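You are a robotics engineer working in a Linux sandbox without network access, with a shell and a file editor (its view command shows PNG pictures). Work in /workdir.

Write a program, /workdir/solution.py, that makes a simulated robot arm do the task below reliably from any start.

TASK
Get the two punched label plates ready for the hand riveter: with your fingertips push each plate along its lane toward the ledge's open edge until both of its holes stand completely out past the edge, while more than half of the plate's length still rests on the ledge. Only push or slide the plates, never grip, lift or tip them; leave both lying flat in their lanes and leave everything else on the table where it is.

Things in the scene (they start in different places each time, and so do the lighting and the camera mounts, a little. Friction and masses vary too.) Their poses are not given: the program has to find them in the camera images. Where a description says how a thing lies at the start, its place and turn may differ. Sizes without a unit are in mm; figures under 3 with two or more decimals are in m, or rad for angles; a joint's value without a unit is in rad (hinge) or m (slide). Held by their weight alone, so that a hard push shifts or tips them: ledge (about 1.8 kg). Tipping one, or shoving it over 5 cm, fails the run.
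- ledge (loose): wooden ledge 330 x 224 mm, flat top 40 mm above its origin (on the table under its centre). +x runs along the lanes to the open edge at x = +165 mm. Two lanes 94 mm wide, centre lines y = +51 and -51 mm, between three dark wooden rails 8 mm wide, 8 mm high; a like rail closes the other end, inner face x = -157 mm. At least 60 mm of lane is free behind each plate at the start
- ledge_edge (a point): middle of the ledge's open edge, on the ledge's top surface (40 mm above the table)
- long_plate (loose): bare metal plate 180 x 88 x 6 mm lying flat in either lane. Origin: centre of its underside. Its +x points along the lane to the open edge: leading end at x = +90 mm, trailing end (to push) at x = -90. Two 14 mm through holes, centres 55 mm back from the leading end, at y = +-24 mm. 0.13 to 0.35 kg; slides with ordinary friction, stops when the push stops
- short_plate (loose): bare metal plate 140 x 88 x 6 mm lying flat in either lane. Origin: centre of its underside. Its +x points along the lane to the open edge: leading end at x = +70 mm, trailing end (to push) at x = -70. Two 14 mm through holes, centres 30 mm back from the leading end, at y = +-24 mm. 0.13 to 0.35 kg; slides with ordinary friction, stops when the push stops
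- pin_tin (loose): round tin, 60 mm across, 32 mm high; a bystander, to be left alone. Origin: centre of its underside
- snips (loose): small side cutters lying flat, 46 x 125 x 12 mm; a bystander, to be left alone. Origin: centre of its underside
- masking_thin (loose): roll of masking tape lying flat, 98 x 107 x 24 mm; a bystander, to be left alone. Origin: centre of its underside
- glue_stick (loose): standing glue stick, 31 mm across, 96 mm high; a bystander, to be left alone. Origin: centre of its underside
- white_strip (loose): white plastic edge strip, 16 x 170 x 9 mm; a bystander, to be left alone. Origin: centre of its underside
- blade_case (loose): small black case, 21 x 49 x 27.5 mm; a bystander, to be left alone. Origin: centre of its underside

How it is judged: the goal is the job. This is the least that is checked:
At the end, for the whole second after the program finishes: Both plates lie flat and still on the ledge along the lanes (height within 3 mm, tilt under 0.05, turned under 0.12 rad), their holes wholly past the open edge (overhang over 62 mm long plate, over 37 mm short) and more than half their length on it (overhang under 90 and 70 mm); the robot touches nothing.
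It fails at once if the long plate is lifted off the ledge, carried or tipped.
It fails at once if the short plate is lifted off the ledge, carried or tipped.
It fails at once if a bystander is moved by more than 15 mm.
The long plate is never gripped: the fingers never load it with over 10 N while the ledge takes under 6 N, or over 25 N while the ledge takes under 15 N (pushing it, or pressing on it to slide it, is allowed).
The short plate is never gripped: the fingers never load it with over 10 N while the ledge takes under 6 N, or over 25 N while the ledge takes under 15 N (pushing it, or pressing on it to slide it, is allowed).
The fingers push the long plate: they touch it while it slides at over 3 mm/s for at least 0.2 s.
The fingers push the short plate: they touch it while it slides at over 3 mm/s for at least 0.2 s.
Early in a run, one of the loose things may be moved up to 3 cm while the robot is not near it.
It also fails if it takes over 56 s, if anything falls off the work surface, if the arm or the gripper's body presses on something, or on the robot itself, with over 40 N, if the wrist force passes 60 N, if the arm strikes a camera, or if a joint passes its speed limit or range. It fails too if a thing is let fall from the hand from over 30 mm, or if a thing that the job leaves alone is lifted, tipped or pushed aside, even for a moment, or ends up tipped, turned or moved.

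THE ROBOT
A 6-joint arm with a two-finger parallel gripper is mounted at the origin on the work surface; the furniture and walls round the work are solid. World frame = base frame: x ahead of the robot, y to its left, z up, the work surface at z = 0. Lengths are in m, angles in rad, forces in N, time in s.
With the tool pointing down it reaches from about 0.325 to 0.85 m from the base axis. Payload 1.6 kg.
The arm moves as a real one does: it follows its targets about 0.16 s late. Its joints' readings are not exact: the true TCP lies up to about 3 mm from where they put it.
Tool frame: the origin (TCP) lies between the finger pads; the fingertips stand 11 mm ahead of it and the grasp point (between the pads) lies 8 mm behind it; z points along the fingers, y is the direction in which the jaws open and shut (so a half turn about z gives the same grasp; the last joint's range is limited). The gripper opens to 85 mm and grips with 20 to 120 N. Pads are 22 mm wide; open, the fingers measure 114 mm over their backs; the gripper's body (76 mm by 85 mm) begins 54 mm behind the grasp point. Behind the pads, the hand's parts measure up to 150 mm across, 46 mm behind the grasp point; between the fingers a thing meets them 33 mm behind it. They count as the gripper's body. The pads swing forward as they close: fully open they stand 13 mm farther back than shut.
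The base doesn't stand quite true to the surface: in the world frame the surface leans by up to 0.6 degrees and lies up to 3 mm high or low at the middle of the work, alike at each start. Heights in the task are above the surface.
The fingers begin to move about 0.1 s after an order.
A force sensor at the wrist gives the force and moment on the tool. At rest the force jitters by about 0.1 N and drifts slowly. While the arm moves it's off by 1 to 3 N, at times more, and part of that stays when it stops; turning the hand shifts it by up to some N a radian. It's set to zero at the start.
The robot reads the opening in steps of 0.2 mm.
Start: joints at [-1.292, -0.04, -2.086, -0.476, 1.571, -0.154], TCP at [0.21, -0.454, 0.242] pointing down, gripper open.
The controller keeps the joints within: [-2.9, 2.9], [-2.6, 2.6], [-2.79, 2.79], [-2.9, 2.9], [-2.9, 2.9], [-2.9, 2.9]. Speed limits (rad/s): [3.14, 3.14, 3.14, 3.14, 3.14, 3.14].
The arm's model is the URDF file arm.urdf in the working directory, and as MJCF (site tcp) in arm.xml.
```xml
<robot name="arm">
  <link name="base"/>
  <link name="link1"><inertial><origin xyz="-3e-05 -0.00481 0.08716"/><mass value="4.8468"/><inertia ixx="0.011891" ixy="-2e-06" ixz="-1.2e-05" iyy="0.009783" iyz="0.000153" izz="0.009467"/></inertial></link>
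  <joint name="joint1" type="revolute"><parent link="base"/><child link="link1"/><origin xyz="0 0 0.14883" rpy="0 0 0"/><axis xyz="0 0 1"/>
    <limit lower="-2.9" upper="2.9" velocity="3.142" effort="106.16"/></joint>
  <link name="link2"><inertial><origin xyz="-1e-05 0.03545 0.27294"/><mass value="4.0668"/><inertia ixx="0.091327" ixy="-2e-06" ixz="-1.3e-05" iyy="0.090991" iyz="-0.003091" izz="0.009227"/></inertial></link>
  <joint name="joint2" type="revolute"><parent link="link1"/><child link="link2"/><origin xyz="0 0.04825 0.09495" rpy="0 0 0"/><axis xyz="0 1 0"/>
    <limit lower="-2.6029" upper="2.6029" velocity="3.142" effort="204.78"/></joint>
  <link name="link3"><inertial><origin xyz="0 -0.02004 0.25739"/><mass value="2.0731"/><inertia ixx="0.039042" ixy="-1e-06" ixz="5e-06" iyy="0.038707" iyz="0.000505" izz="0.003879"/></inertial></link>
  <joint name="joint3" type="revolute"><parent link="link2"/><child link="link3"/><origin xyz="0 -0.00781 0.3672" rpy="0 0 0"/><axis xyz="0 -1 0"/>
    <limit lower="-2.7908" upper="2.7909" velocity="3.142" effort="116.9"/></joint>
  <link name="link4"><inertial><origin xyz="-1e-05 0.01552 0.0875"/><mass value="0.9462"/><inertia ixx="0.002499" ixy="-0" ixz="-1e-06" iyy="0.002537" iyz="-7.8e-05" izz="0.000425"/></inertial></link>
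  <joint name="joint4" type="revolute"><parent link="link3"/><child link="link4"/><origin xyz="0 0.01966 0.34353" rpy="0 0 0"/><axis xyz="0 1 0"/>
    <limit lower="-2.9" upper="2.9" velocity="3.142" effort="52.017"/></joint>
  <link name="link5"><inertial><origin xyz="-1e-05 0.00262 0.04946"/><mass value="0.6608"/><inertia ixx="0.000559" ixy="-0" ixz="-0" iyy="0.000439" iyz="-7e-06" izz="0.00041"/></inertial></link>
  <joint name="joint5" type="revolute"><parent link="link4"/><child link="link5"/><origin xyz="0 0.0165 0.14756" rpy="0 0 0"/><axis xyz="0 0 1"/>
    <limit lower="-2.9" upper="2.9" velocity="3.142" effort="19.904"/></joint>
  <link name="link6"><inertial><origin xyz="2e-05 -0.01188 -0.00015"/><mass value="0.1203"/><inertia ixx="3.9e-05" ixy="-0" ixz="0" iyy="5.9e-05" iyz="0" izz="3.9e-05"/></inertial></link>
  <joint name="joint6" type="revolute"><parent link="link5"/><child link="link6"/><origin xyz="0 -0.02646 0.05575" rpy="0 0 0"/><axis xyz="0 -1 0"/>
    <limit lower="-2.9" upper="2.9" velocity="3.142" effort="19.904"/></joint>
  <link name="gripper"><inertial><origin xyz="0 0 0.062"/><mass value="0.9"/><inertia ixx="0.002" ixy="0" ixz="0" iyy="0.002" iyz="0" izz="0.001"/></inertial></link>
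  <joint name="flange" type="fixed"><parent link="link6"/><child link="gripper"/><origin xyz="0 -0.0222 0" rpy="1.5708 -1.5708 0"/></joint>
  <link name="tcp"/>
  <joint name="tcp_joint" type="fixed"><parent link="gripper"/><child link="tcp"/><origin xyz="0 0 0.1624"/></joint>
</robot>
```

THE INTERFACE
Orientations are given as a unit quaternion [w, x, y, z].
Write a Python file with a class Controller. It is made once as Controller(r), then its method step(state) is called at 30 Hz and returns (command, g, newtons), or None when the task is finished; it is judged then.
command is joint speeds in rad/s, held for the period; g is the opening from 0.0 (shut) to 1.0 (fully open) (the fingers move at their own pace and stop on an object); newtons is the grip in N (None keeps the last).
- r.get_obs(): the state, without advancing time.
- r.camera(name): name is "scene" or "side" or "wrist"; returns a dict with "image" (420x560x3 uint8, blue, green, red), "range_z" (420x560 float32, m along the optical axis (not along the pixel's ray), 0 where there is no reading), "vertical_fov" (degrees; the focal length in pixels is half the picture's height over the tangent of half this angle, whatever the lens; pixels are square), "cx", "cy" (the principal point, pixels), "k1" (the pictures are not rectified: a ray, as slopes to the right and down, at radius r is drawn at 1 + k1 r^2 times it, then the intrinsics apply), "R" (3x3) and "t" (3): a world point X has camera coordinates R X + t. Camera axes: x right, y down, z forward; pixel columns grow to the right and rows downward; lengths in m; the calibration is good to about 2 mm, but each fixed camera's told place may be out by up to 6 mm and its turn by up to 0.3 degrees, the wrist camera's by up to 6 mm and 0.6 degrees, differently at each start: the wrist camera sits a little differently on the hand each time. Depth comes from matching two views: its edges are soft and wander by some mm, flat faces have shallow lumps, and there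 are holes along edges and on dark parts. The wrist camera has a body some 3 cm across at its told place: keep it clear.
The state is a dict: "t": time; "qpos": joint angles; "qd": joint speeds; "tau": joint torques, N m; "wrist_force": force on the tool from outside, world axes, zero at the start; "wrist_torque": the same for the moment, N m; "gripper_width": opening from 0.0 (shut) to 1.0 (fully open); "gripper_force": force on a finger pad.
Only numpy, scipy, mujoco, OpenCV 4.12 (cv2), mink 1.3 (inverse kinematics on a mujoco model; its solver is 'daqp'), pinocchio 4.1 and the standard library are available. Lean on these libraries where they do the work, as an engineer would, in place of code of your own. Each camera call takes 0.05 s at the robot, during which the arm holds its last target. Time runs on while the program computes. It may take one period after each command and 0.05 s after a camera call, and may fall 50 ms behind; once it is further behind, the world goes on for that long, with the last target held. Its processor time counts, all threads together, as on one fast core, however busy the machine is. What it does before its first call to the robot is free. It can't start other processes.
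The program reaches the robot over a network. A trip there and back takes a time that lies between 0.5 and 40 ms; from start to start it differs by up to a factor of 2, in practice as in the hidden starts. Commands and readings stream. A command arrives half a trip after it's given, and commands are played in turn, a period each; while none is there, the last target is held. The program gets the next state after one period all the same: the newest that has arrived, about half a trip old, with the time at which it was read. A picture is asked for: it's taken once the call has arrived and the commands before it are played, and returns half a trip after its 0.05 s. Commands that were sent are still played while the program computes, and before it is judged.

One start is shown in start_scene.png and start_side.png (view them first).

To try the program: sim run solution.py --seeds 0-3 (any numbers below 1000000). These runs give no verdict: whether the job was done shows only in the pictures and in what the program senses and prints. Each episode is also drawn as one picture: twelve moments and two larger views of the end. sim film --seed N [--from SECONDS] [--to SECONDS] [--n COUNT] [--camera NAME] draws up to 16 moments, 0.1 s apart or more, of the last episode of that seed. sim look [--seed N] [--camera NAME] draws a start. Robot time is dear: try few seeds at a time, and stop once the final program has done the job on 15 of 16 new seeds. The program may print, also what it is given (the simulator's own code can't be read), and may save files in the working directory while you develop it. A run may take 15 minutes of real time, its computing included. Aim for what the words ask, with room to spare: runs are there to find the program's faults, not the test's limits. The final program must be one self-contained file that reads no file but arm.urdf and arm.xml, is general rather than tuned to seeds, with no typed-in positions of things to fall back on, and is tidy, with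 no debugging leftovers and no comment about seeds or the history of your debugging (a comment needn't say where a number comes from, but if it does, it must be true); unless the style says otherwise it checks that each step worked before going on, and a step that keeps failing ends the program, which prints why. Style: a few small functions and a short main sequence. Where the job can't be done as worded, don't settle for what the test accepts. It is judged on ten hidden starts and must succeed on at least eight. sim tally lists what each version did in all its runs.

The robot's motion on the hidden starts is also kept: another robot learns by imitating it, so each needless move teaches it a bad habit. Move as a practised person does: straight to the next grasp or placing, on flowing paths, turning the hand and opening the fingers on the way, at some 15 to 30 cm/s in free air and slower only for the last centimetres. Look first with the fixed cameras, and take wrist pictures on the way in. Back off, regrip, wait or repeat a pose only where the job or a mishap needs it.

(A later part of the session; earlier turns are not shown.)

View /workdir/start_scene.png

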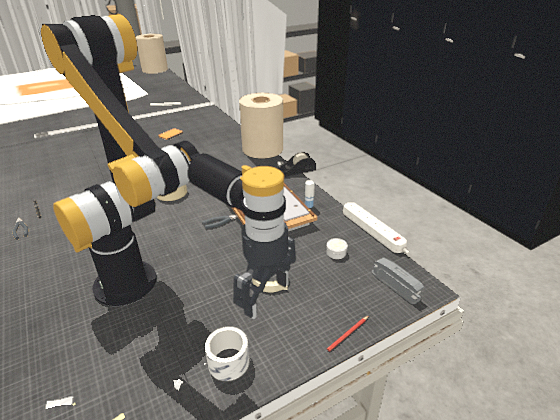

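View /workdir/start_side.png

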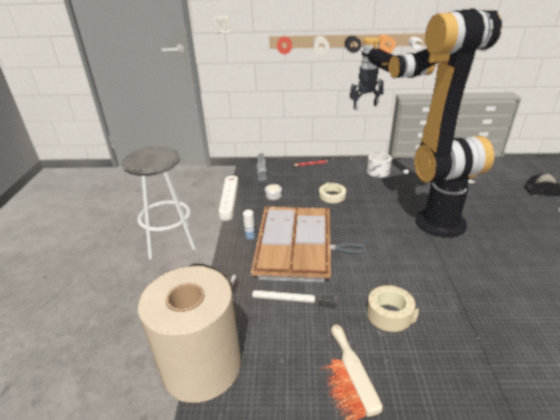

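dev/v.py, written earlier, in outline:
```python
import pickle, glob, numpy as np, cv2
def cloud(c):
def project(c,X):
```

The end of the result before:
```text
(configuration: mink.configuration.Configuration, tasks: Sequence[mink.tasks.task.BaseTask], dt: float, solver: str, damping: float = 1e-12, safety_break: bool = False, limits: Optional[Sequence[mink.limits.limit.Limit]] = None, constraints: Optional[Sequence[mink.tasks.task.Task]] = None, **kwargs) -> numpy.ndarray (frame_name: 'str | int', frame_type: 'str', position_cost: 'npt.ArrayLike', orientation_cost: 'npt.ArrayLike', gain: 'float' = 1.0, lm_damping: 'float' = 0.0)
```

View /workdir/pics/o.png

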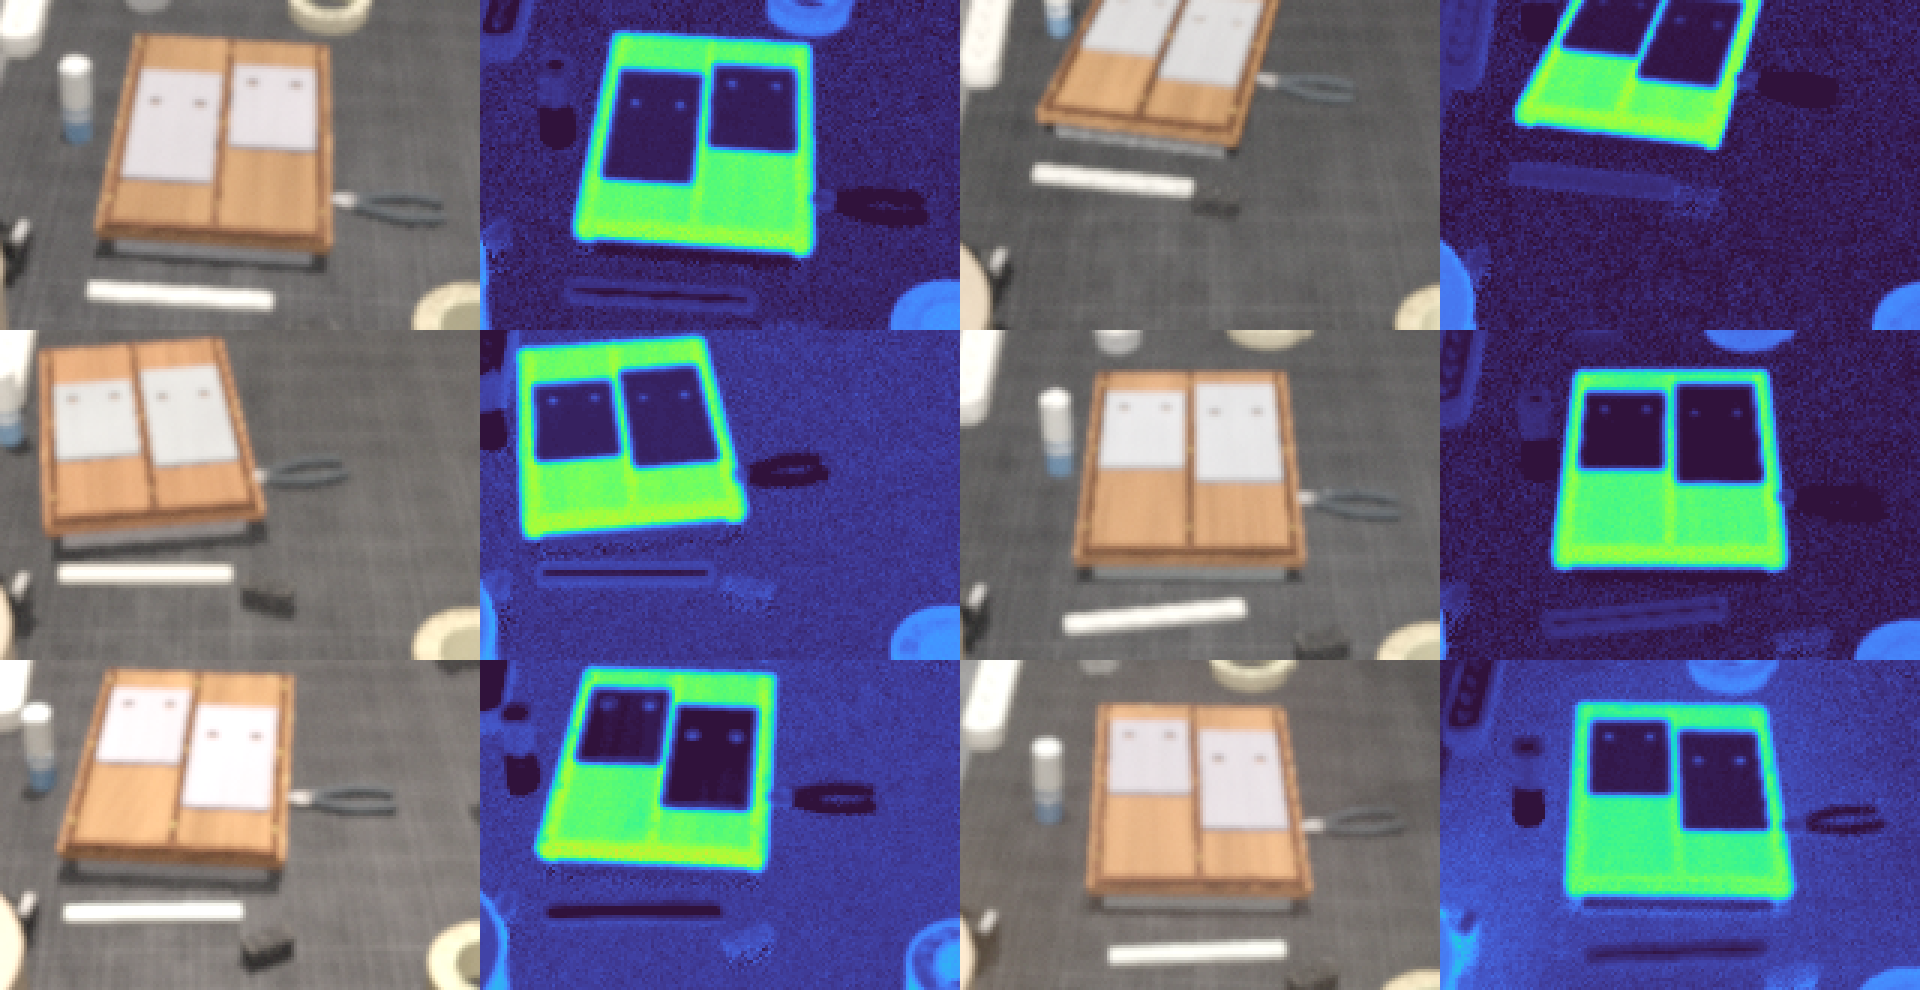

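```bash
cd /workdir; cat > dev/probe1.py <<'E'
import pickle, time, numpy as np, cv2, mujoco, mink
from scipy.interpolate import BPoly
DT=1/30
def project(c,X):
    f=210/np.tan(np.radians(c["vertical_fov"])/2)
    P=X@c["R"].T+c["t"]
    x=P[...,0]/P[...,2];y=P[...,1]/P[...,2]
    k=1+c["k1"]*(x*x+y*y)
    return np.stack([c["cx"]+f*k*x,c["cy"]+f*k*y],-1)
def survey(c):
    res=.002
    X,Y=np.meshgrid(np.arange(.2,.9,res),np.arange(-.45,.45,res))
    uv=project(c,np.stack([X,Y,0*X+.043],-1)).astype(np.float32)
    b=cv2.remap(c["image"],uv[...,0],uv[...,1],1).astype(np.float32)
    w=((b[...,2]-b[...,0])/(b[...,2]+b[...,0]+1)>.25).astype(np.uint8)
    cs,_=cv2.findContours(w,cv2.RETR_EXTERNAL,cv2.CHAIN_APPROX_SIMPLE)
    (x,y),(a,bb),an=cv2.minAreaRect(max(cs,key=cv2.contourArea))
    an=np.radians(an+(90 if a<bb else 0))
    if np.sin(an)>0: an-=np.pi
    print(a*res,bb*res,an)
    return np.array([.2+x*res,-.45+y*res,an])
class Controller:
    def __init__(s, r):
        s.m=mujoco.MjModel.from_xml_path("arm.xml"); s.cfg=mink.Configuration(s.m); s.d=mujoco.MjData(s.m)
        s.task=mink.FrameTask("tcp","site",1.,1.)
        s.r=r; s.st=r.get_obs(); s.cfg.update(s.st["qpos"]); s.p=s.fk(s.st["qpos"]); s.v=np.zeros(4)
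        s.log=[];s.pics=[];s.g=.4; s.gen=s.main()
    def fk(s,q):
        s.d.qpos[:]=q; mujoco.mj_kinematics(s.m,s.d); R=s.d.site_xmat[0].reshape(3,3)
        return np.r_[s.d.site_xpos[0],np.arctan2(R[1,0],R[0,0])]
    def go(s,p):
        s.v=(p-s.p)/DT; s.p=p; q0=s.cfg.q.copy(); c,n=np.cos(p[3]),np.sin(p[3])
        s.task.set_target(mink.SE3.from_rotation_and_translation(mink.SO3.from_matrix(np.array([[c,n,0],[n,-c,0],[0,0,-1.]])),p[:3]))
        for _ in range(2): s.cfg.integrate_inplace(mink.solve_ik(s.cfg,[s.task],DT,"daqp",damping=1e-6),DT)
        return (s.cfg.q-q0)/DT
    def move(s,goal,T,v=np.zeros(4)):
        n=int(T/DT); b=BPoly.from_derivatives([0,n*DT],[[s.p,s.v],[goal,v]])
        for i in range(n): yield s.go(b((i+1)*DT))
    def hold(s,T):
        for i in range(int(T/DT)): yield s.go(s.p)
    def pic(s,n):
        c=s.r.camera(n); c["name"]=n;c["st"]=s.st;c["cmd"]=s.p.copy(); c["after"]=s.r.get_obs(); s.pics.append(c); return c
    def main(s):
        L=survey(s.pic("side")); c,n=np.cos(L[2]),np.sin(L[2])
        P=lambda x,y,z:np.array([L[0]+c*x-n*y,L[1]+n*x+c*y,z,L[2]])
        V=np.array([-c,-n,-.3,0])*.2
        yield from s.move(P(.12,0,.24),2.2,V); s.pic("wrist")
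        yield from s.move(P(.06,0,.22),.32,V); s.pic("wrist")
        yield from s.move(P(-.05,-.04,.15),.7,V*.7); s.pic("wrist")
        yield from s.move(P(-.125,-.051,.09),.8); s.pic("wrist")
        yield from s.hold(.6); s.pic("wrist"); s.pic("scene"); s.pic("side")
        for lane,sp in ((-.051,.012),(.051,.02),(-.051,.02)):
            yield from s.move(P(-.125,lane,.075),.8)
            yield from s.move(P(-.125,lane,.062),.4,np.array([0,0,-sp,0]))
            f0=s.st["wrist_force"][2]
            while s.st["wrist_force"][2]-f0<4 and s.p[2]>.04: yield s.go(s.p+[0,0,-sp*DT,0])
            z=s.fk(s.st["qpos"]); print("touch",z,s.p,s.st["t"])
            s.v*=0
            yield from s.move(np.r_[s.p[:2],z[2]+.002,s.p[3]],.11)
            yield from s.hold(.6); s.pic("wrist")
            yield from s.move(P(-.125,lane,.075),.5)
        s.g=0
        yield from s.hold(1.); s.pic("wrist")
    def step(s, st):
        s.st=st; v=next(s.gen,None)
        s.log.append(np.r_[st["t"],s.p,s.fk(st["qpos"]),st["wrist_force"],st["gripper_width"],s.cfg.q,st["qpos"]])
        if v is None:
            pickle.dump((np.array(s.log),s.pics),open("/workdir/data/p1_%d.pkl"%int(time.time()*1000),"wb")); return None
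        return v,s.g,20
E
sim run dev/probe1.py --seeds 1; ls pics data; python -c "import matplotlib; print(matplotlib.__version__)"
```

```text
seed 1: ran (17.4 s)
  peaks (forces smoothed over 0.04 s; joint_speed as a share of its limit): {'wrist_N': 19.98, 'joint_speed': 0.27}
  printed:
    0.22375315856933595 0.344154296875 -1.4382447905844433
    touch [ 0.50059207  0.16822876  0.05157303 -1.4383554 ] [ 0.49982208  0.16794918  0.0488     -1.43824479] 7.3833
    touch [ 0.60155464  0.18223101  0.05137856 -1.43761096] [ 0.60092733  0.18142988  0.04733333 -1.43824479] 10.5833
    touch [ 0.5007475   0.16830302  0.05155221 -1.43830184] [ 0.49982208  0.16794918  0.04733333 -1.43824479] 13.7833
seed 1 drawn, picture: /workdir/pics/film_7_1.png
1 run
data:
p0_1799218918443.pkl
p0_1799218918813.pkl
p0_1799218919122.pkl
p0_1799218919618.pkl
p0_1799218923467.pkl
p0_1799218923600.pkl
p1_1799219123429.pkl

pics:
film_7_1.png
look_1.png
look_2.png
look_3.png
o.png
w.png
Traceback (most recent call last):
  File "<string>", line 1, in <module>
    import matplotlib; print(matplotlib.__version__)
    ^^^^^^^^^^^^^^^^^
ModuleNotFoundError: No module named 'matplotlib'
```

```bash
cd /workdir; cat > dev/b.py <<'E'
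import sys; sys.path.insert(0,"dev")
from v import *
import mujoco
np.set_printoptions(precision=4,suppress=True,linewidth=200)
log,pics=pickle.load(open(sorted(glob.glob("data/p1_*"))[-1],"rb"))
W=[p for p in pics if p["name"]=="wrist"]
ims=[p["image"] for p in W]
while len(ims)%3: ims.append(0*ims[0])
cv2.imwrite("pics/o.png",np.vstack([np.hstack(ims[i:i+3]) for i in range(0,len(ims),3)]))
for p in pics: print(p["name"],p["st"]["t"],p["after"]["t"],p["cmd"],-p["R"].T@p["t"])
for r in log:
    if 2<r[0]<3.2 or 5.9<r[0]<8.2 or 10<r[0]<11.2: print(r[:13],r[3]-r[7])
E
python dev/b.py
```

View /workdir/pics/o.png

View /workdir/pics/film_7_1.png

```text
side 0.0 0.0583 [ 0.2095 -0.4534  0.2418 -1.1378] [0.4868 1.1338 0.8366]
wrist 2.2583 2.325 [ 0.5828 -0.0682  0.24   -1.4382] [ 0.5963 -0.1721  0.3814]
wrist 2.625 2.6833 [ 0.5748 -0.0087  0.22   -1.4382] [ 0.5951 -0.1128  0.3632]
wrist 3.3833 3.4417 [ 0.5206  0.0951  0.15   -1.4382] [0.5453 0.0018 0.2941]
wrist 4.2417 4.3083 [ 0.4998  0.1679  0.09   -1.4382] [0.5176 0.0898 0.2279]
wrist 4.9083 4.975 [ 0.4998  0.1679  0.09   -1.4382] [0.5161 0.0935 0.223 ]
scene 4.9083 5.025 [ 0.4998  0.1679  0.09   -1.4382] [ 0.0124 -0.8908  0.787 ]
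side 4.9083 5.0833 [ 0.4998  0.1679  0.09   -1.4382] [0.4868 1.1338 0.8366]
wrist 8.0833 8.15 [ 0.4998  0.1679  0.0536 -1.4382] [0.5159 0.0937 0.1862]
wrist 11.2833 11.35 [ 0.6009  0.1814  0.0534 -1.4382] [0.6171 0.1071 0.1859]
wrist 14.4833 14.5417 [ 0.4998  0.1679  0.0536 -1.4382] [0.5159 0.0937 0.1861]
wrist 16.0417 16.1 [ 0.4998  0.1679  0.075  -1.4382] [0.5161 0.0937 0.2079]
[ 2.025   0.5784 -0.1099  0.25   -1.4312  0.5578 -0.1513  0.2567 -1.4113 -0.9491 -0.3543 -0.7511  0.4   ] -0.006780721974928766
[ 2.0583  0.5804 -0.1027  0.2486 -1.4333  0.5621 -0.1437  0.2559 -1.4151 -1.8     0.1401  0.2498  0.4   ] -0.0073122480411002555
[ 2.0917  0.5819 -0.0956  0.2471 -1.4351  0.5661 -0.1361  0.255  -1.4186  0.6385 -0.0318 -0.4781  0.4   ] -0.00788504608235796
[ 2.125   0.5829 -0.0885  0.2455 -1.4364  0.5697 -0.1285  0.2539 -1.4218 -1.1196  1.713   0.2811  0.4   ] -0.008471101497961264
[ 2.1583  0.5834 -0.0816  0.2438 -1.4374  0.5728 -0.1211  0.2528 -1.4247  1.0729  0.9776 -0.917   0.4   ] -0.00906204541729072
[ 2.1917  0.5834 -0.0748  0.2419 -1.438   0.5755 -0.1137  0.2516 -1.4273  1.3461  1.886  -0.9531  0.4   ] -0.00965985740721334
[ 2.225   0.5828 -0.0682  0.24   -1.4382  0.5777 -0.1064  0.2503 -1.4295  2.2375  0.9546 -0.5485  0.4   ] -0.010277598429303536
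[ 2.2583  0.5821 -0.0615  0.238  -1.4384  0.5798 -0.0992  0.2492 -1.4313  1.4111  1.1797 -0.7336  0.4   ] -0.011230707198602224
[ 2.3583  0.5813 -0.0549  0.2358 -1.4385  0.5832 -0.0796  0.246  -1.4341 -0.5051  1.2965  0.4224  0.4   ] -0.010228391710753876
[ 2.3917  0.5805 -0.0483  0.2336 -1.4385  0.5834 -0.0752  0.2448 -1.4347  0.0297  0.6187  0.866   0.4   ] -0.011282737344946753
[ 2.425   0.5796 -0.0416  0.2312 -1.4385  0.5835 -0.0712  0.2437 -1.4358 -0.637  -1.0604  0.3893  0.4   ] -0.012442202918860529
[ 2.4583  0.5786 -0.0351  0.2289 -1.4384  0.5833 -0.0671  0.2423 -1.4373 -0.4746 -0.545   0.224   0.4   ] -0.013370964698221438
[ 2.4917  0.5777 -0.0285  0.2266 -1.4384  0.5829 -0.0629  0.2405 -1.4392  0.045   0.292   0.3005  0.4   ] -0.013916459134180575
[ 2.525   0.5767 -0.0219  0.2243 -1.4383  0.5821 -0.0586  0.2384 -1.4403 -1.4135  0.7101  1.5991  0.4   ] -0.014080510089586384
[ 2.5583  0.5757 -0.0153  0.2221 -1.4383  0.5814 -0.0527  0.236  -1.4404 -0.5151  0.5771 -1.2755  0.4   ] -0.013950421498084536
[ 2.5917  0.5748 -0.0087  0.22   -1.4382  0.5806 -0.0465  0.2336 -1.4403 -0.3977  0.8842  0.0394  0.4   ] -0.013611249795697278
[ 2.625   0.5737 -0.0022  0.2177 -1.4382  0.5798 -0.0401  0.2312 -1.4401 -0.3263  0.3028  1.3952  0.4   ] -0.013487727996643273
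[ 2.7167  0.5721  0.004   0.2151 -1.4382  0.5774 -0.0223  0.2252 -1.4378 -0.4388 -1.718   0.4114  0.4   ] -0.010142165904303141
[ 2.75    0.57    0.0099  0.2121 -1.4382  0.5768 -0.0163  0.2237 -1.4364 -0.6903 -0.4654  1.2838  0.4   ] -0.011627194339203312
[ 2.7833  0.5677  0.0156  0.2088 -1.4382  0.5762 -0.0124  0.2224 -1.4369 -0.6289 -0.1008  2.048   0.4   ] -0.013675338857830843
[ 2.8167  0.565   0.0211  0.2052 -1.4382  0.5755 -0.0084  0.221  -1.438  -1.0697 -0.985   1.8289  0.4   ] -0.015770511469238857
[ 2.85    0.5621  0.0264  0.2015 -1.4382  0.5745 -0.0043  0.2191 -1.4394  0.2104 -0.6559  0.6137  0.4   ] -0.017605687857860125
[ 2.8833  0.5589  0.0316  0.1976 -1.4382  0.573  -0.      0.2167 -1.4401 -1.1493  0.2264  0.7991  0.4   ] -0.019117338577464366
[ 2.9167  0.5556  0.0365  0.1935 -1.4382  0.5712  0.0054  0.2138 -1.44   -1.3327 -1.1702  0.2285  0.4   ] -0.02029388849264202
[ 2.95    0.5522  0.0414  0.1894 -1.4382  0.5691  0.0109  0.2106 -1.4398 -2.2219 -1.0183  0.6617  0.4   ] -0.021161949928091783
[ 2.9833  0.5487  0.0461  0.1853 -1.4382  0.5667  0.0164  0.2071 -1.4395 -1.375  -0.4606 -0.1469  0.4   ] -0.02176911025850578
[ 3.0167  0.5452  0.0507  0.1812 -1.4382  0.564   0.0219  0.2033 -1.4391 -0.3779 -0.6753 -0.4405  0.4   ] -0.022146670284382997
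[ 3.05    0.5418  0.0552  0.1771 -1.4382  0.5611  0.0274  0.1994 -1.4385 -0.7806 -2.1305 -1.0958  0.4   ] -0.02229856497065666
[ 3.0833  0.5384  0.0596  0.1731 -1.4382  0.558   0.0329  0.1954 -1.4377 -0.9666 -0.5553 -1.3157  0.4   ] -0.022236562086977857
[ 3.1167  0.5352  0.064   0.1693 -1.4382  0.5548  0.0385  0.1913 -1.4369  0.2819 -0.9808  0.436   0.4   ] -0.022023219408053685
[ 3.15    0.5322  0.0684  0.1656 -1.4382  0.5515  0.0436  0.1873 -1.4369 -0.3528 -0.2212  0.855   0.4   ] -0.02164617059126539
[ 3.1833  0.5294  0.0728  0.1622 -1.4382  0.5481  0.0483  0.1834 -1.4369 -0.7399 -0.5764 -0.4307  0.4   ] -0.021159244985047232
[ 5.9167  0.4998  0.1679  0.074  -1.4382  0.5003  0.1681  0.0767 -1.4384 -1.1211 -0.1169 -0.2525  0.4   ] -0.0026490634659357692
[ 5.95    0.4998  0.1679  0.0731 -1.4382  0.5003  0.1681  0.0763 -1.4384 -1.2137 -0.0864 -0.2126  0.4   ] -0.0032396334232427243
[ 5.9833  0.4998  0.1679  0.0719 -1.4382  0.5003  0.1681  0.076  -1.4384 -1.5026 -0.5488  0.0663  0.4   ] -0.004138840963640922
[ 6.0167  0.4998  0.1679  0.0705 -1.4382  0.5004  0.1682  0.0757 -1.4384 -0.9706  0.0767  0.1615  0.4   ] -0.005190143567783481
[ 6.05    0.4998  0.1679  0.069  -1.4382  0.5004  0.1682  0.0752 -1.4384 -0.5807 -0.5447  0.6888  0.4   ] -0.006223056246922598
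[ 6.0833  0.4998  0.1679  0.0675 -1.4382  0.5005  0.1682  0.0746 -1.4384 -0.1689 -0.5704  0.6317  0.4   ] -0.007088963217474847
[ 6.1167  0.4998  0.1679  0.066  -1.4382  0.5005  0.1682  0.0737 -1.4384 -0.6379  0.2326  0.2526  0.4   ] -0.0077030620720966725
[ 6.15    0.4998  0.1679  0.0647 -1.4382  0.5004  0.1682  0.0727 -1.4384 -0.5742  0.021   0.0961  0.4   ] -0.008007730184575193
[ 6.1833  0.4998  0.1679  0.0635 -1.4382  0.5004  0.1682  0.0715 -1.4384 -0.7923 -0.1531  0.41    0.4   ] -0.007970555492312195
[ 6.2167  0.4998  0.1679  0.0626 -1.4382  0.5004  0.1682  0.0702 -1.4384 -1.0093  0.4265  0.9397  0.4   ] -0.007569614350706286
[ 6.25    0.4998  0.1679  0.062  -1.4382  0.5004  0.1682  0.0688 -1.4384 -0.8037  0.4584  0.7303  0.4   ] -0.006794636294645856
[ 6.2833  0.4998  0.1679  0.0616 -1.4382  0.5003  0.1681  0.0674 -1.4384 -0.7285 -0.2614 -0.1244  0.4   ] -0.005846610205238009
[ 6.3167  0.4998  0.1679  0.0612 -1.4382  0.5003  0.1681  0.0662 -1.4384 -1.1988 -0.1943 -0.608   0.4   ] -0.00497506999190489
[ 6.35    0.4998  0.1679  0.0608 -1.4382  0.5002  0.1681  0.0651 -1.4384 -1.2237 -0.3358 -0.5524  0.4   ] -0.004250613596637018
[ 6.3833  0.4998  0.1679  0.0604 -1.4382  0.5002  0.1681  0.0641 -1.4384 -1.2199 -0.1241 -0.3776  0.4   ] -0.003715925517098456
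[ 6.4167  0.4998  0.1679  0.06   -1.4382  0.5002  0.1681  0.0634 -1.4384 -0.783  -0.0055  0.3065  0.4   ] -0.003359219124784499
[ 6.45    0.4998  0.1679  0.0596 -1.4382  0.5002  0.1681  0.0627 -1.4384 -0.5232 -0.2607 -0.2624  0.4   ] -0.0031411147385636273
[ 6.4833  0.4998  0.1679  0.0592 -1.4382  0.5003  0.1681  0.0622 -1.4384 -0.5656 -0.3552 -0.3456  0.4   ] -0.0030128105312288017
[ 6.5167  0.4998  0.1679  0.0588 -1.4382  0.5003  0.1681  0.0617 -1.4384 -0.6812 -0.5469  0.0738  0.4   ] -0.0029379094392875116
[ 6.55    0.4998  0.1679  0.0584 -1.4382  0.5003  0.1681  0.0613 -1.4384 -0.5679  0.1856  0.3096  0.4   ] -0.0028899549226798354
[ 6.5833  0.4998  0.1679  0.058  -1.4382  0.5003  0.1681  0.0609 -1.4384 -0.7247 -0.1789  0.2668  0.4   ] -0.0028645332637796395
[ 6.6167  0.4998  0.1679  0.0576 -1.4382  0.5003  0.1682  0.0604 -1.4384 -0.6105 -0.0629 -0.166   0.4   ] -0.002847549983769085
[ 6.65    0.4998  0.1679  0.0572 -1.4382  0.5003  0.1682  0.06   -1.4384 -0.5169 -0.4111  0.1304  0.4   ] -0.0028351496964907352
[ 6.6833  0.4998  0.1679  0.0568 -1.4382  0.5004  0.1682  0.0596 -1.4384 -0.9436 -0.5557  0.0889  0.4   ] -0.0028263242185253973
[ 6.7167  0.4998  0.1679  0.0564 -1.4382  0.5004  0.1682  0.0592 -1.4384 -1.0101 -0.794   0.4029  0.4   ] -0.0028223271005602124
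[ 6.75    0.4998  0.1679  0.056  -1.4382  0.5004  0.1682  0.0588 -1.4384 -0.3918 -0.1894  0.311   0.4   ] -0.00281767610943702
[ 6.7833  0.4998  0.1679  0.0556 -1.4382  0.5004  0.1682  0.0584 -1.4384 -1.     -0.1096 -0.031   0.4   ] -0.0028147687426834933
[ 6.8167  0.4998  0.1679  0.0552 -1.4382  0.5004  0.1682  0.058  -1.4384 -0.5408 -0.0889 -0.4542  0.4   ] -0.0028111535388760517
[ 6.85    0.4998  0.1679  0.0548 -1.4382  0.5003  0.1681  0.0576 -1.4384 -0.6056  0.123  -0.1414  0.4   ] -0.002805845574860244
[ 6.8833  0.4998  0.1679  0.0544 -1.4382  0.5003  0.1681  0.0572 -1.4384 -0.3926  0.0031 -0.011   0.4   ] -0.0028039223511151096
[ 6.9167  0.4998  0.1679  0.054  -1.4382  0.5003  0.1681  0.0568 -1.4384 -1.0755  0.1156 -0.1381  0.4   ] -0.0027924479528935175
[ 6.95    0.4998  0.1679  0.0536 -1.4382  0.5003  0.1681  0.0564 -1.4384 -0.9434  0.0602  0.1909  0.4   ] -0.00279924129660529
[ 6.9833  0.4998  0.1679  0.0532 -1.4382  0.5003  0.1681  0.056  -1.4384 -0.5395 -0.2358  0.0494  0.4   ] -0.0027896800527958954
[ 7.0167  0.4998  0.1679  0.0528 -1.4382  0.5003  0.1682  0.0556 -1.4384 -0.3922 -0.27    0.2275  0.4   ] -0.0027907587996728184
[ 7.05    0.4998  0.1679  0.0524 -1.4382  0.5003  0.1682  0.0552 -1.4384 -0.0844 -0.309  -0.1534  0.4   ] -0.0027874329388226926
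[ 7.0833  0.4998  0.1679  0.052  -1.4382  0.5003  0.1681  0.0548 -1.4384 -0.5359 -0.2988  0.4263  0.4   ] -0.002784461495754356
[ 7.1167  0.4998  0.1679  0.0516 -1.4382  0.5003  0.1681  0.0544 -1.4384 -1.0081  0.2576  0.4215  0.4   ] -0.0027837371397606003
[ 7.15    0.4998  0.1679  0.0512 -1.4382  0.5003  0.1681  0.054  -1.4384 -0.7589  0.1937  0.2955  0.4   ] -0.002780758479711834
[ 7.1833  0.4998  0.1679  0.0508 -1.4382  0.5003  0.1681  0.0536 -1.4384 -1.1027 -0.2397 -0.2311  0.4   ] -0.0027831982635048436
[ 7.2167  0.4998  0.1679  0.0504 -1.4382  0.5003  0.1681  0.0532 -1.4384 -0.6321 -0.1104 -0.0512  0.4   ] -0.0027777112585825464
[ 7.25    0.4998  0.1679  0.05   -1.4382  0.5003  0.1681  0.0528 -1.4384 -0.8218 -0.4896  0.0139  0.4   ] -0.002780215352030796
[ 7.2833  0.4998  0.1679  0.0496 -1.4382  0.5003  0.1681  0.0524 -1.4384 -0.5943 -0.8667 -0.0591  0.4   ] -0.0027801652310000674
[ 7.3167  0.4998  0.1679  0.0492 -1.4382  0.5003  0.1682  0.052  -1.4384 -0.9573 -0.7346  0.2806  0.4   ] -0.0027821567849232176
[ 7.35    0.4998  0.1679  0.0488 -1.4382  0.5003  0.1682  0.0516 -1.4384 -2.5047 -0.8908  3.7933  0.4   ] -0.002796091455807212
[ 7.3833  0.4998  0.1679  0.05   -1.4382  0.5006  0.1682  0.0516 -1.4384 -5.9044 -0.7802  9.6877  0.4   ] -0.0015355803017813238
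[ 7.4167  0.4998  0.1679  0.0523 -1.4382  0.5008  0.1683  0.0516 -1.4394 -6.6694 -0.6858 12.4748  0.4   ] 0.0007798451785624369
[ 7.45    0.4998  0.1679  0.0536 -1.4382  0.5011  0.1684  0.0516 -1.4393 -6.3974 -0.1692 14.4585  0.4   ] 0.0020141089395882827
[ 7.4833  0.4998  0.1679  0.0536 -1.4382  0.5011  0.1684  0.0516 -1.4393 -6.4944 -0.3507 13.2014  0.4   ] 0.002000008147511445
[ 7.5167  0.4998  0.1679  0.0536 -1.4382  0.5011  0.1684  0.0516 -1.4393 -5.043  -0.1108 10.2691  0.4   ] 0.001966368666156848
[ 7.55    0.4998  0.1679  0.0536 -1.4382  0.5009  0.1683  0.0517 -1.4393  0.4627 -0.1515  1.6396  0.4   ] 0.0018876991202128601
[ 7.5833  0.4998  0.1679  0.0536 -1.4382  0.5005  0.1682  0.0517 -1.4394 -0.8056 -0.3635  0.3924  0.4   ] 0.0018821405349187526
[ 7.6167  0.4998  0.1679  0.0536 -1.4382  0.5001  0.1682  0.0518 -1.4393 -1.1152 -0.2723 -0.5096  0.4   ] 0.0018084230372148458
[ 7.65    0.4998  0.1679  0.0536 -1.4382  0.5     0.1682  0.052  -1.4393 -0.7356 -0.7163  0.0686  0.4   ] 0.0015558734529642904
[ 7.6833  0.4998  0.1679  0.0536 -1.4382  0.5     0.1682  0.0523 -1.4393 -0.6745 -0.7825  0.2417  0.4   ] 0.0012904768102265929
[ 7.7167  0.4998  0.1679  0.0536 -1.4382  0.4999  0.1682  0.0525 -1.4393 -0.5046 -0.3165  0.3306  0.4   ] 0.0010437529880523433
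[ 7.75    0.4998  0.1679  0.0536 -1.4382  0.4999  0.1682  0.0527 -1.4393 -0.6899 -0.8094  0.484   0.4   ] 0.0008391709560475469
[ 7.7833  0.4998  0.1679  0.0536 -1.4382  0.4999  0.1682  0.0529 -1.4393 -0.6789 -0.6656  0.306   0.4   ] 0.0006528429890419185
[ 7.8167  0.4998  0.1679  0.0536 -1.4382  0.4999  0.1682  0.0531 -1.4393 -0.8002 -0.2543  0.6456  0.4   ] 0.0004954922969526432
[ 7.85    0.4998  0.1679  0.0536 -1.4382  0.4999  0.1682  0.0532 -1.4393 -0.8049 -0.0747  0.1255  0.4   ] 0.0003554563498119334
[ 7.8833  0.4998  0.1679  0.0536 -1.4382  0.5     0.1682  0.0533 -1.4393 -0.547  -0.2912  0.0789  0.4   ] 0.0002374687931249453
[ 7.9167  0.4998  0.1679  0.0536 -1.4382  0.5     0.1682  0.0534 -1.4391 -0.8411 -0.4697  0.1925  0.4   ] 0.00013423161544495743
[ 7.95    0.4998  0.1679  0.0536 -1.4382  0.5     0.1682  0.0535 -1.439  -0.3702 -0.3582  0.206   0.4   ] 4.88632254796173e-05
[ 7.9833  0.4998  0.1679  0.0536 -1.4382  0.5     0.1682  0.0536 -1.4389 -0.5768 -0.5141  0.2839  0.4   ] -2.145003965042802e-05
[ 8.0167  0.4998  0.1679  0.0536 -1.4382  0.5     0.1682  0.0537 -1.4388 -0.5502 -0.3023  0.4082  0.4   ] -8.271319610320127e-05
[ 8.05    0.4998  0.1679  0.0536 -1.4382  0.5     0.1682  0.0537 -1.4387 -0.6113 -0.1587  0.0613  0.4   ] -0.00013423626199773886
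[ 8.0833  0.4998  0.1679  0.0538 -1.4382  0.5     0.1682  0.0537 -1.4387 -0.5236 -0.4306  0.3048  0.4   ] 0.00010720734003068222
[ 8.1833  0.4998  0.1679  0.0546 -1.4382  0.5     0.1682  0.0538 -1.4385 -0.2866 -0.3585  0.149   0.4   ] 0.0007863769862447578
[10.0167  0.6009  0.1814  0.058  -1.4382  0.6023  0.1817  0.0634 -1.4381 -0.6399  0.0332 -0.3447  0.4   ] -0.0053970548481138275
[10.05    0.6009  0.1814  0.0573 -1.4382  0.6021  0.1819  0.0625 -1.4378  0.1304 -0.0838  0.7148  0.4   ] -0.005164609514263792
[10.0833  0.6009  0.1814  0.0567 -1.4382  0.6019  0.1822  0.0617 -1.4376  0.1201 -0.3023  0.1349  0.4   ] -0.0049906578559772985
[10.1167  0.6009  0.1814  0.056  -1.4382  0.6018  0.1825  0.0609 -1.4377 -0.4256 -0.5903  0.488   0.4   ] -0.004862911919676964
[10.15    0.6009  0.1814  0.0553 -1.4382  0.6017  0.1825  0.0601 -1.4377 -0.4545 -0.5312  0.8644  0.4   ] -0.004768429700877139
[10.1833  0.6009  0.1814  0.0547 -1.4382  0.6016  0.1825  0.0593 -1.4376 -0.5074  0.1058  0.9327  0.4   ] -0.00467936743599854
[10.2167  0.6009  0.1814  0.054  -1.4382  0.6016  0.1825  0.0586 -1.4377 -0.1175 -0.8847  0.5383  0.4   ] -0.004617961196209885
[10.25    0.6009  0.1814  0.0533 -1.4382  0.6015  0.1825  0.0579 -1.4376 -0.3728 -0.345   0.4229  0.4   ] -0.004561949191986624
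[10.2833  0.6009  0.1814  0.0527 -1.4382  0.6015  0.1825  0.0572 -1.4376  0.0359 -0.8866  0.2329  0.4   ] -0.004523262560808108
[10.3167  0.6009  0.1814  0.052  -1.4382  0.6014  0.1825  0.0565 -1.4376 -0.0267 -0.865   0.1472  0.4   ] -0.004485003814336232
[10.35    0.6009  0.1814  0.0513 -1.4382  0.6014  0.1824  0.0558 -1.4376 -0.4218 -0.6126  0.392   0.4   ] -0.004454540851611233
[10.3833  0.6009  0.1814  0.0507 -1.4382  0.6014  0.1824  0.0551 -1.4377 -0.2537 -0.5458  0.2344  0.4   ] -0.004426975706670437
[10.4167  0.6009  0.1814  0.05   -1.4382  0.6014  0.1823  0.0544 -1.4376 -0.7342 -0.3211 -0.0235  0.4   ] -0.00440652202780413
[10.45    0.6009  0.1814  0.0493 -1.4382  0.6014  0.1823  0.0537 -1.4376 -0.5511 -0.1723  0.9068  0.4   ] -0.004385896629233117
[10.4833  0.6009  0.1814  0.0487 -1.4382  0.6014  0.1823  0.053  -1.4376 -0.0114 -0.4353  0.3727  0.4   ] -0.004373431206908945
[10.5167  0.6009  0.1814  0.048  -1.4382  0.6013  0.1822  0.0524 -1.4376 -0.2408 -0.7739  0.0649  0.4   ] -0.004363308269732906
[10.55    0.6009  0.1814  0.0473 -1.4382  0.6013  0.1822  0.0517 -1.4376 -0.5534 -0.5776 -0.1754  0.4   ] -0.004355834007750484
[10.5833  0.6009  0.1814  0.0489 -1.4382  0.6016  0.1822  0.0514 -1.4376 -6.66   -1.088   9.5618  0.4   ] -0.002477946422695783
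[10.6167  0.6009  0.1814  0.0518 -1.4382  0.6019  0.1822  0.0514 -1.4376 -6.0236 -1.4316 13.2816  0.4   ] 0.00045367558604372804
[10.65    0.6009  0.1814  0.0534 -1.4382  0.6023  0.1822  0.0514 -1.4376 -6.1959 -1.356  15.5793  0.4   ] 0.002015946671613811
[10.6833  0.6009  0.1814  0.0534 -1.4382  0.6024  0.1822  0.0514 -1.4376 -6.0839 -1.4135 14.2529  0.4   ] 0.001999344033511097
[10.7167  0.6009  0.1814  0.0534 -1.4382  0.6024  0.1823  0.0514 -1.4376 -5.5324 -1.1899 13.4264  0.4   ] 0.001984238989431425
[10.75    0.6009  0.1814  0.0534 -1.4382  0.6022  0.1822  0.0515 -1.4376  1.8542  0.3263  3.7822  0.4   ] 0.001901181520891665
[10.7833  0.6009  0.1814  0.0534 -1.4382  0.6019  0.1822  0.0515 -1.4377  1.571   0.8534  1.7413  0.4   ] 0.0018940758664917623
[10.8167  0.6009  0.1814  0.0534 -1.4382  0.6016  0.1821  0.0515 -1.4378  0.1476  0.3335  0.9845  0.4   ] 0.0019021686609818067
[10.85    0.6009  0.1814  0.0534 -1.4382  0.6012  0.182   0.0515 -1.4379 -0.6744  0.2904  0.4984  0.4   ] 0.00190202692741262
[10.8833  0.6009  0.1814  0.0534 -1.4382  0.601   0.182   0.0515 -1.4378 -0.4135 -0.3425 -0.1013  0.4   ] 0.0018345010719889587
[10.9167  0.6009  0.1814  0.0534 -1.4382  0.6009  0.182   0.0518 -1.4377 -0.2541 -0.0549  0.1576  0.4   ] 0.0016274476345432276
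[10.95    0.6009  0.1814  0.0534 -1.4382  0.6009  0.1821  0.052  -1.4376 -0.3276  0.2127  0.3641  0.4   ] 0.001384885029284466
[10.9833  0.6009  0.1814  0.0534 -1.4382  0.6009  0.182   0.0522 -1.4377 -0.3846 -0.3291  0.2416  0.4   ] 0.0011388432744915133
[11.0167  0.6009  0.1814  0.0534 -1.4382  0.601   0.182   0.0525 -1.4377 -0.5571 -0.2186  0.1216  0.4   ] 0.0009180432493990087
[11.05    0.6009  0.1814  0.0534 -1.4382  0.601   0.1819  0.0527 -1.4378 -0.6804 -0.0762  0.2217  0.4   ] 0.0007151087988516991
[11.0833  0.6009  0.1814  0.0534 -1.4382  0.601   0.1819  0.0528 -1.4379 -0.8456 -0.133   0.4833  0.4   ] 0.00053764212068938
[11.1167  0.6009  0.1814  0.0534 -1.4382  0.6011  0.1819  0.053  -1.4379 -0.3651 -0.1974  0.0235  0.4   ] 0.00037396187882121623
[11.15    0.6009  0.1814  0.0534 -1.4382  0.6011  0.1818  0.0531 -1.438  -0.3735 -0.1733 -0.3742  0.4   ] 0.0002455330990095428
[11.1833  0.6009  0.1814  0.0534 -1.4382  0.6011  0.1818  0.0532 -1.4381 -0.4858 -0.1681 -0.004   0.4   ] 0.00013251354699983509
```

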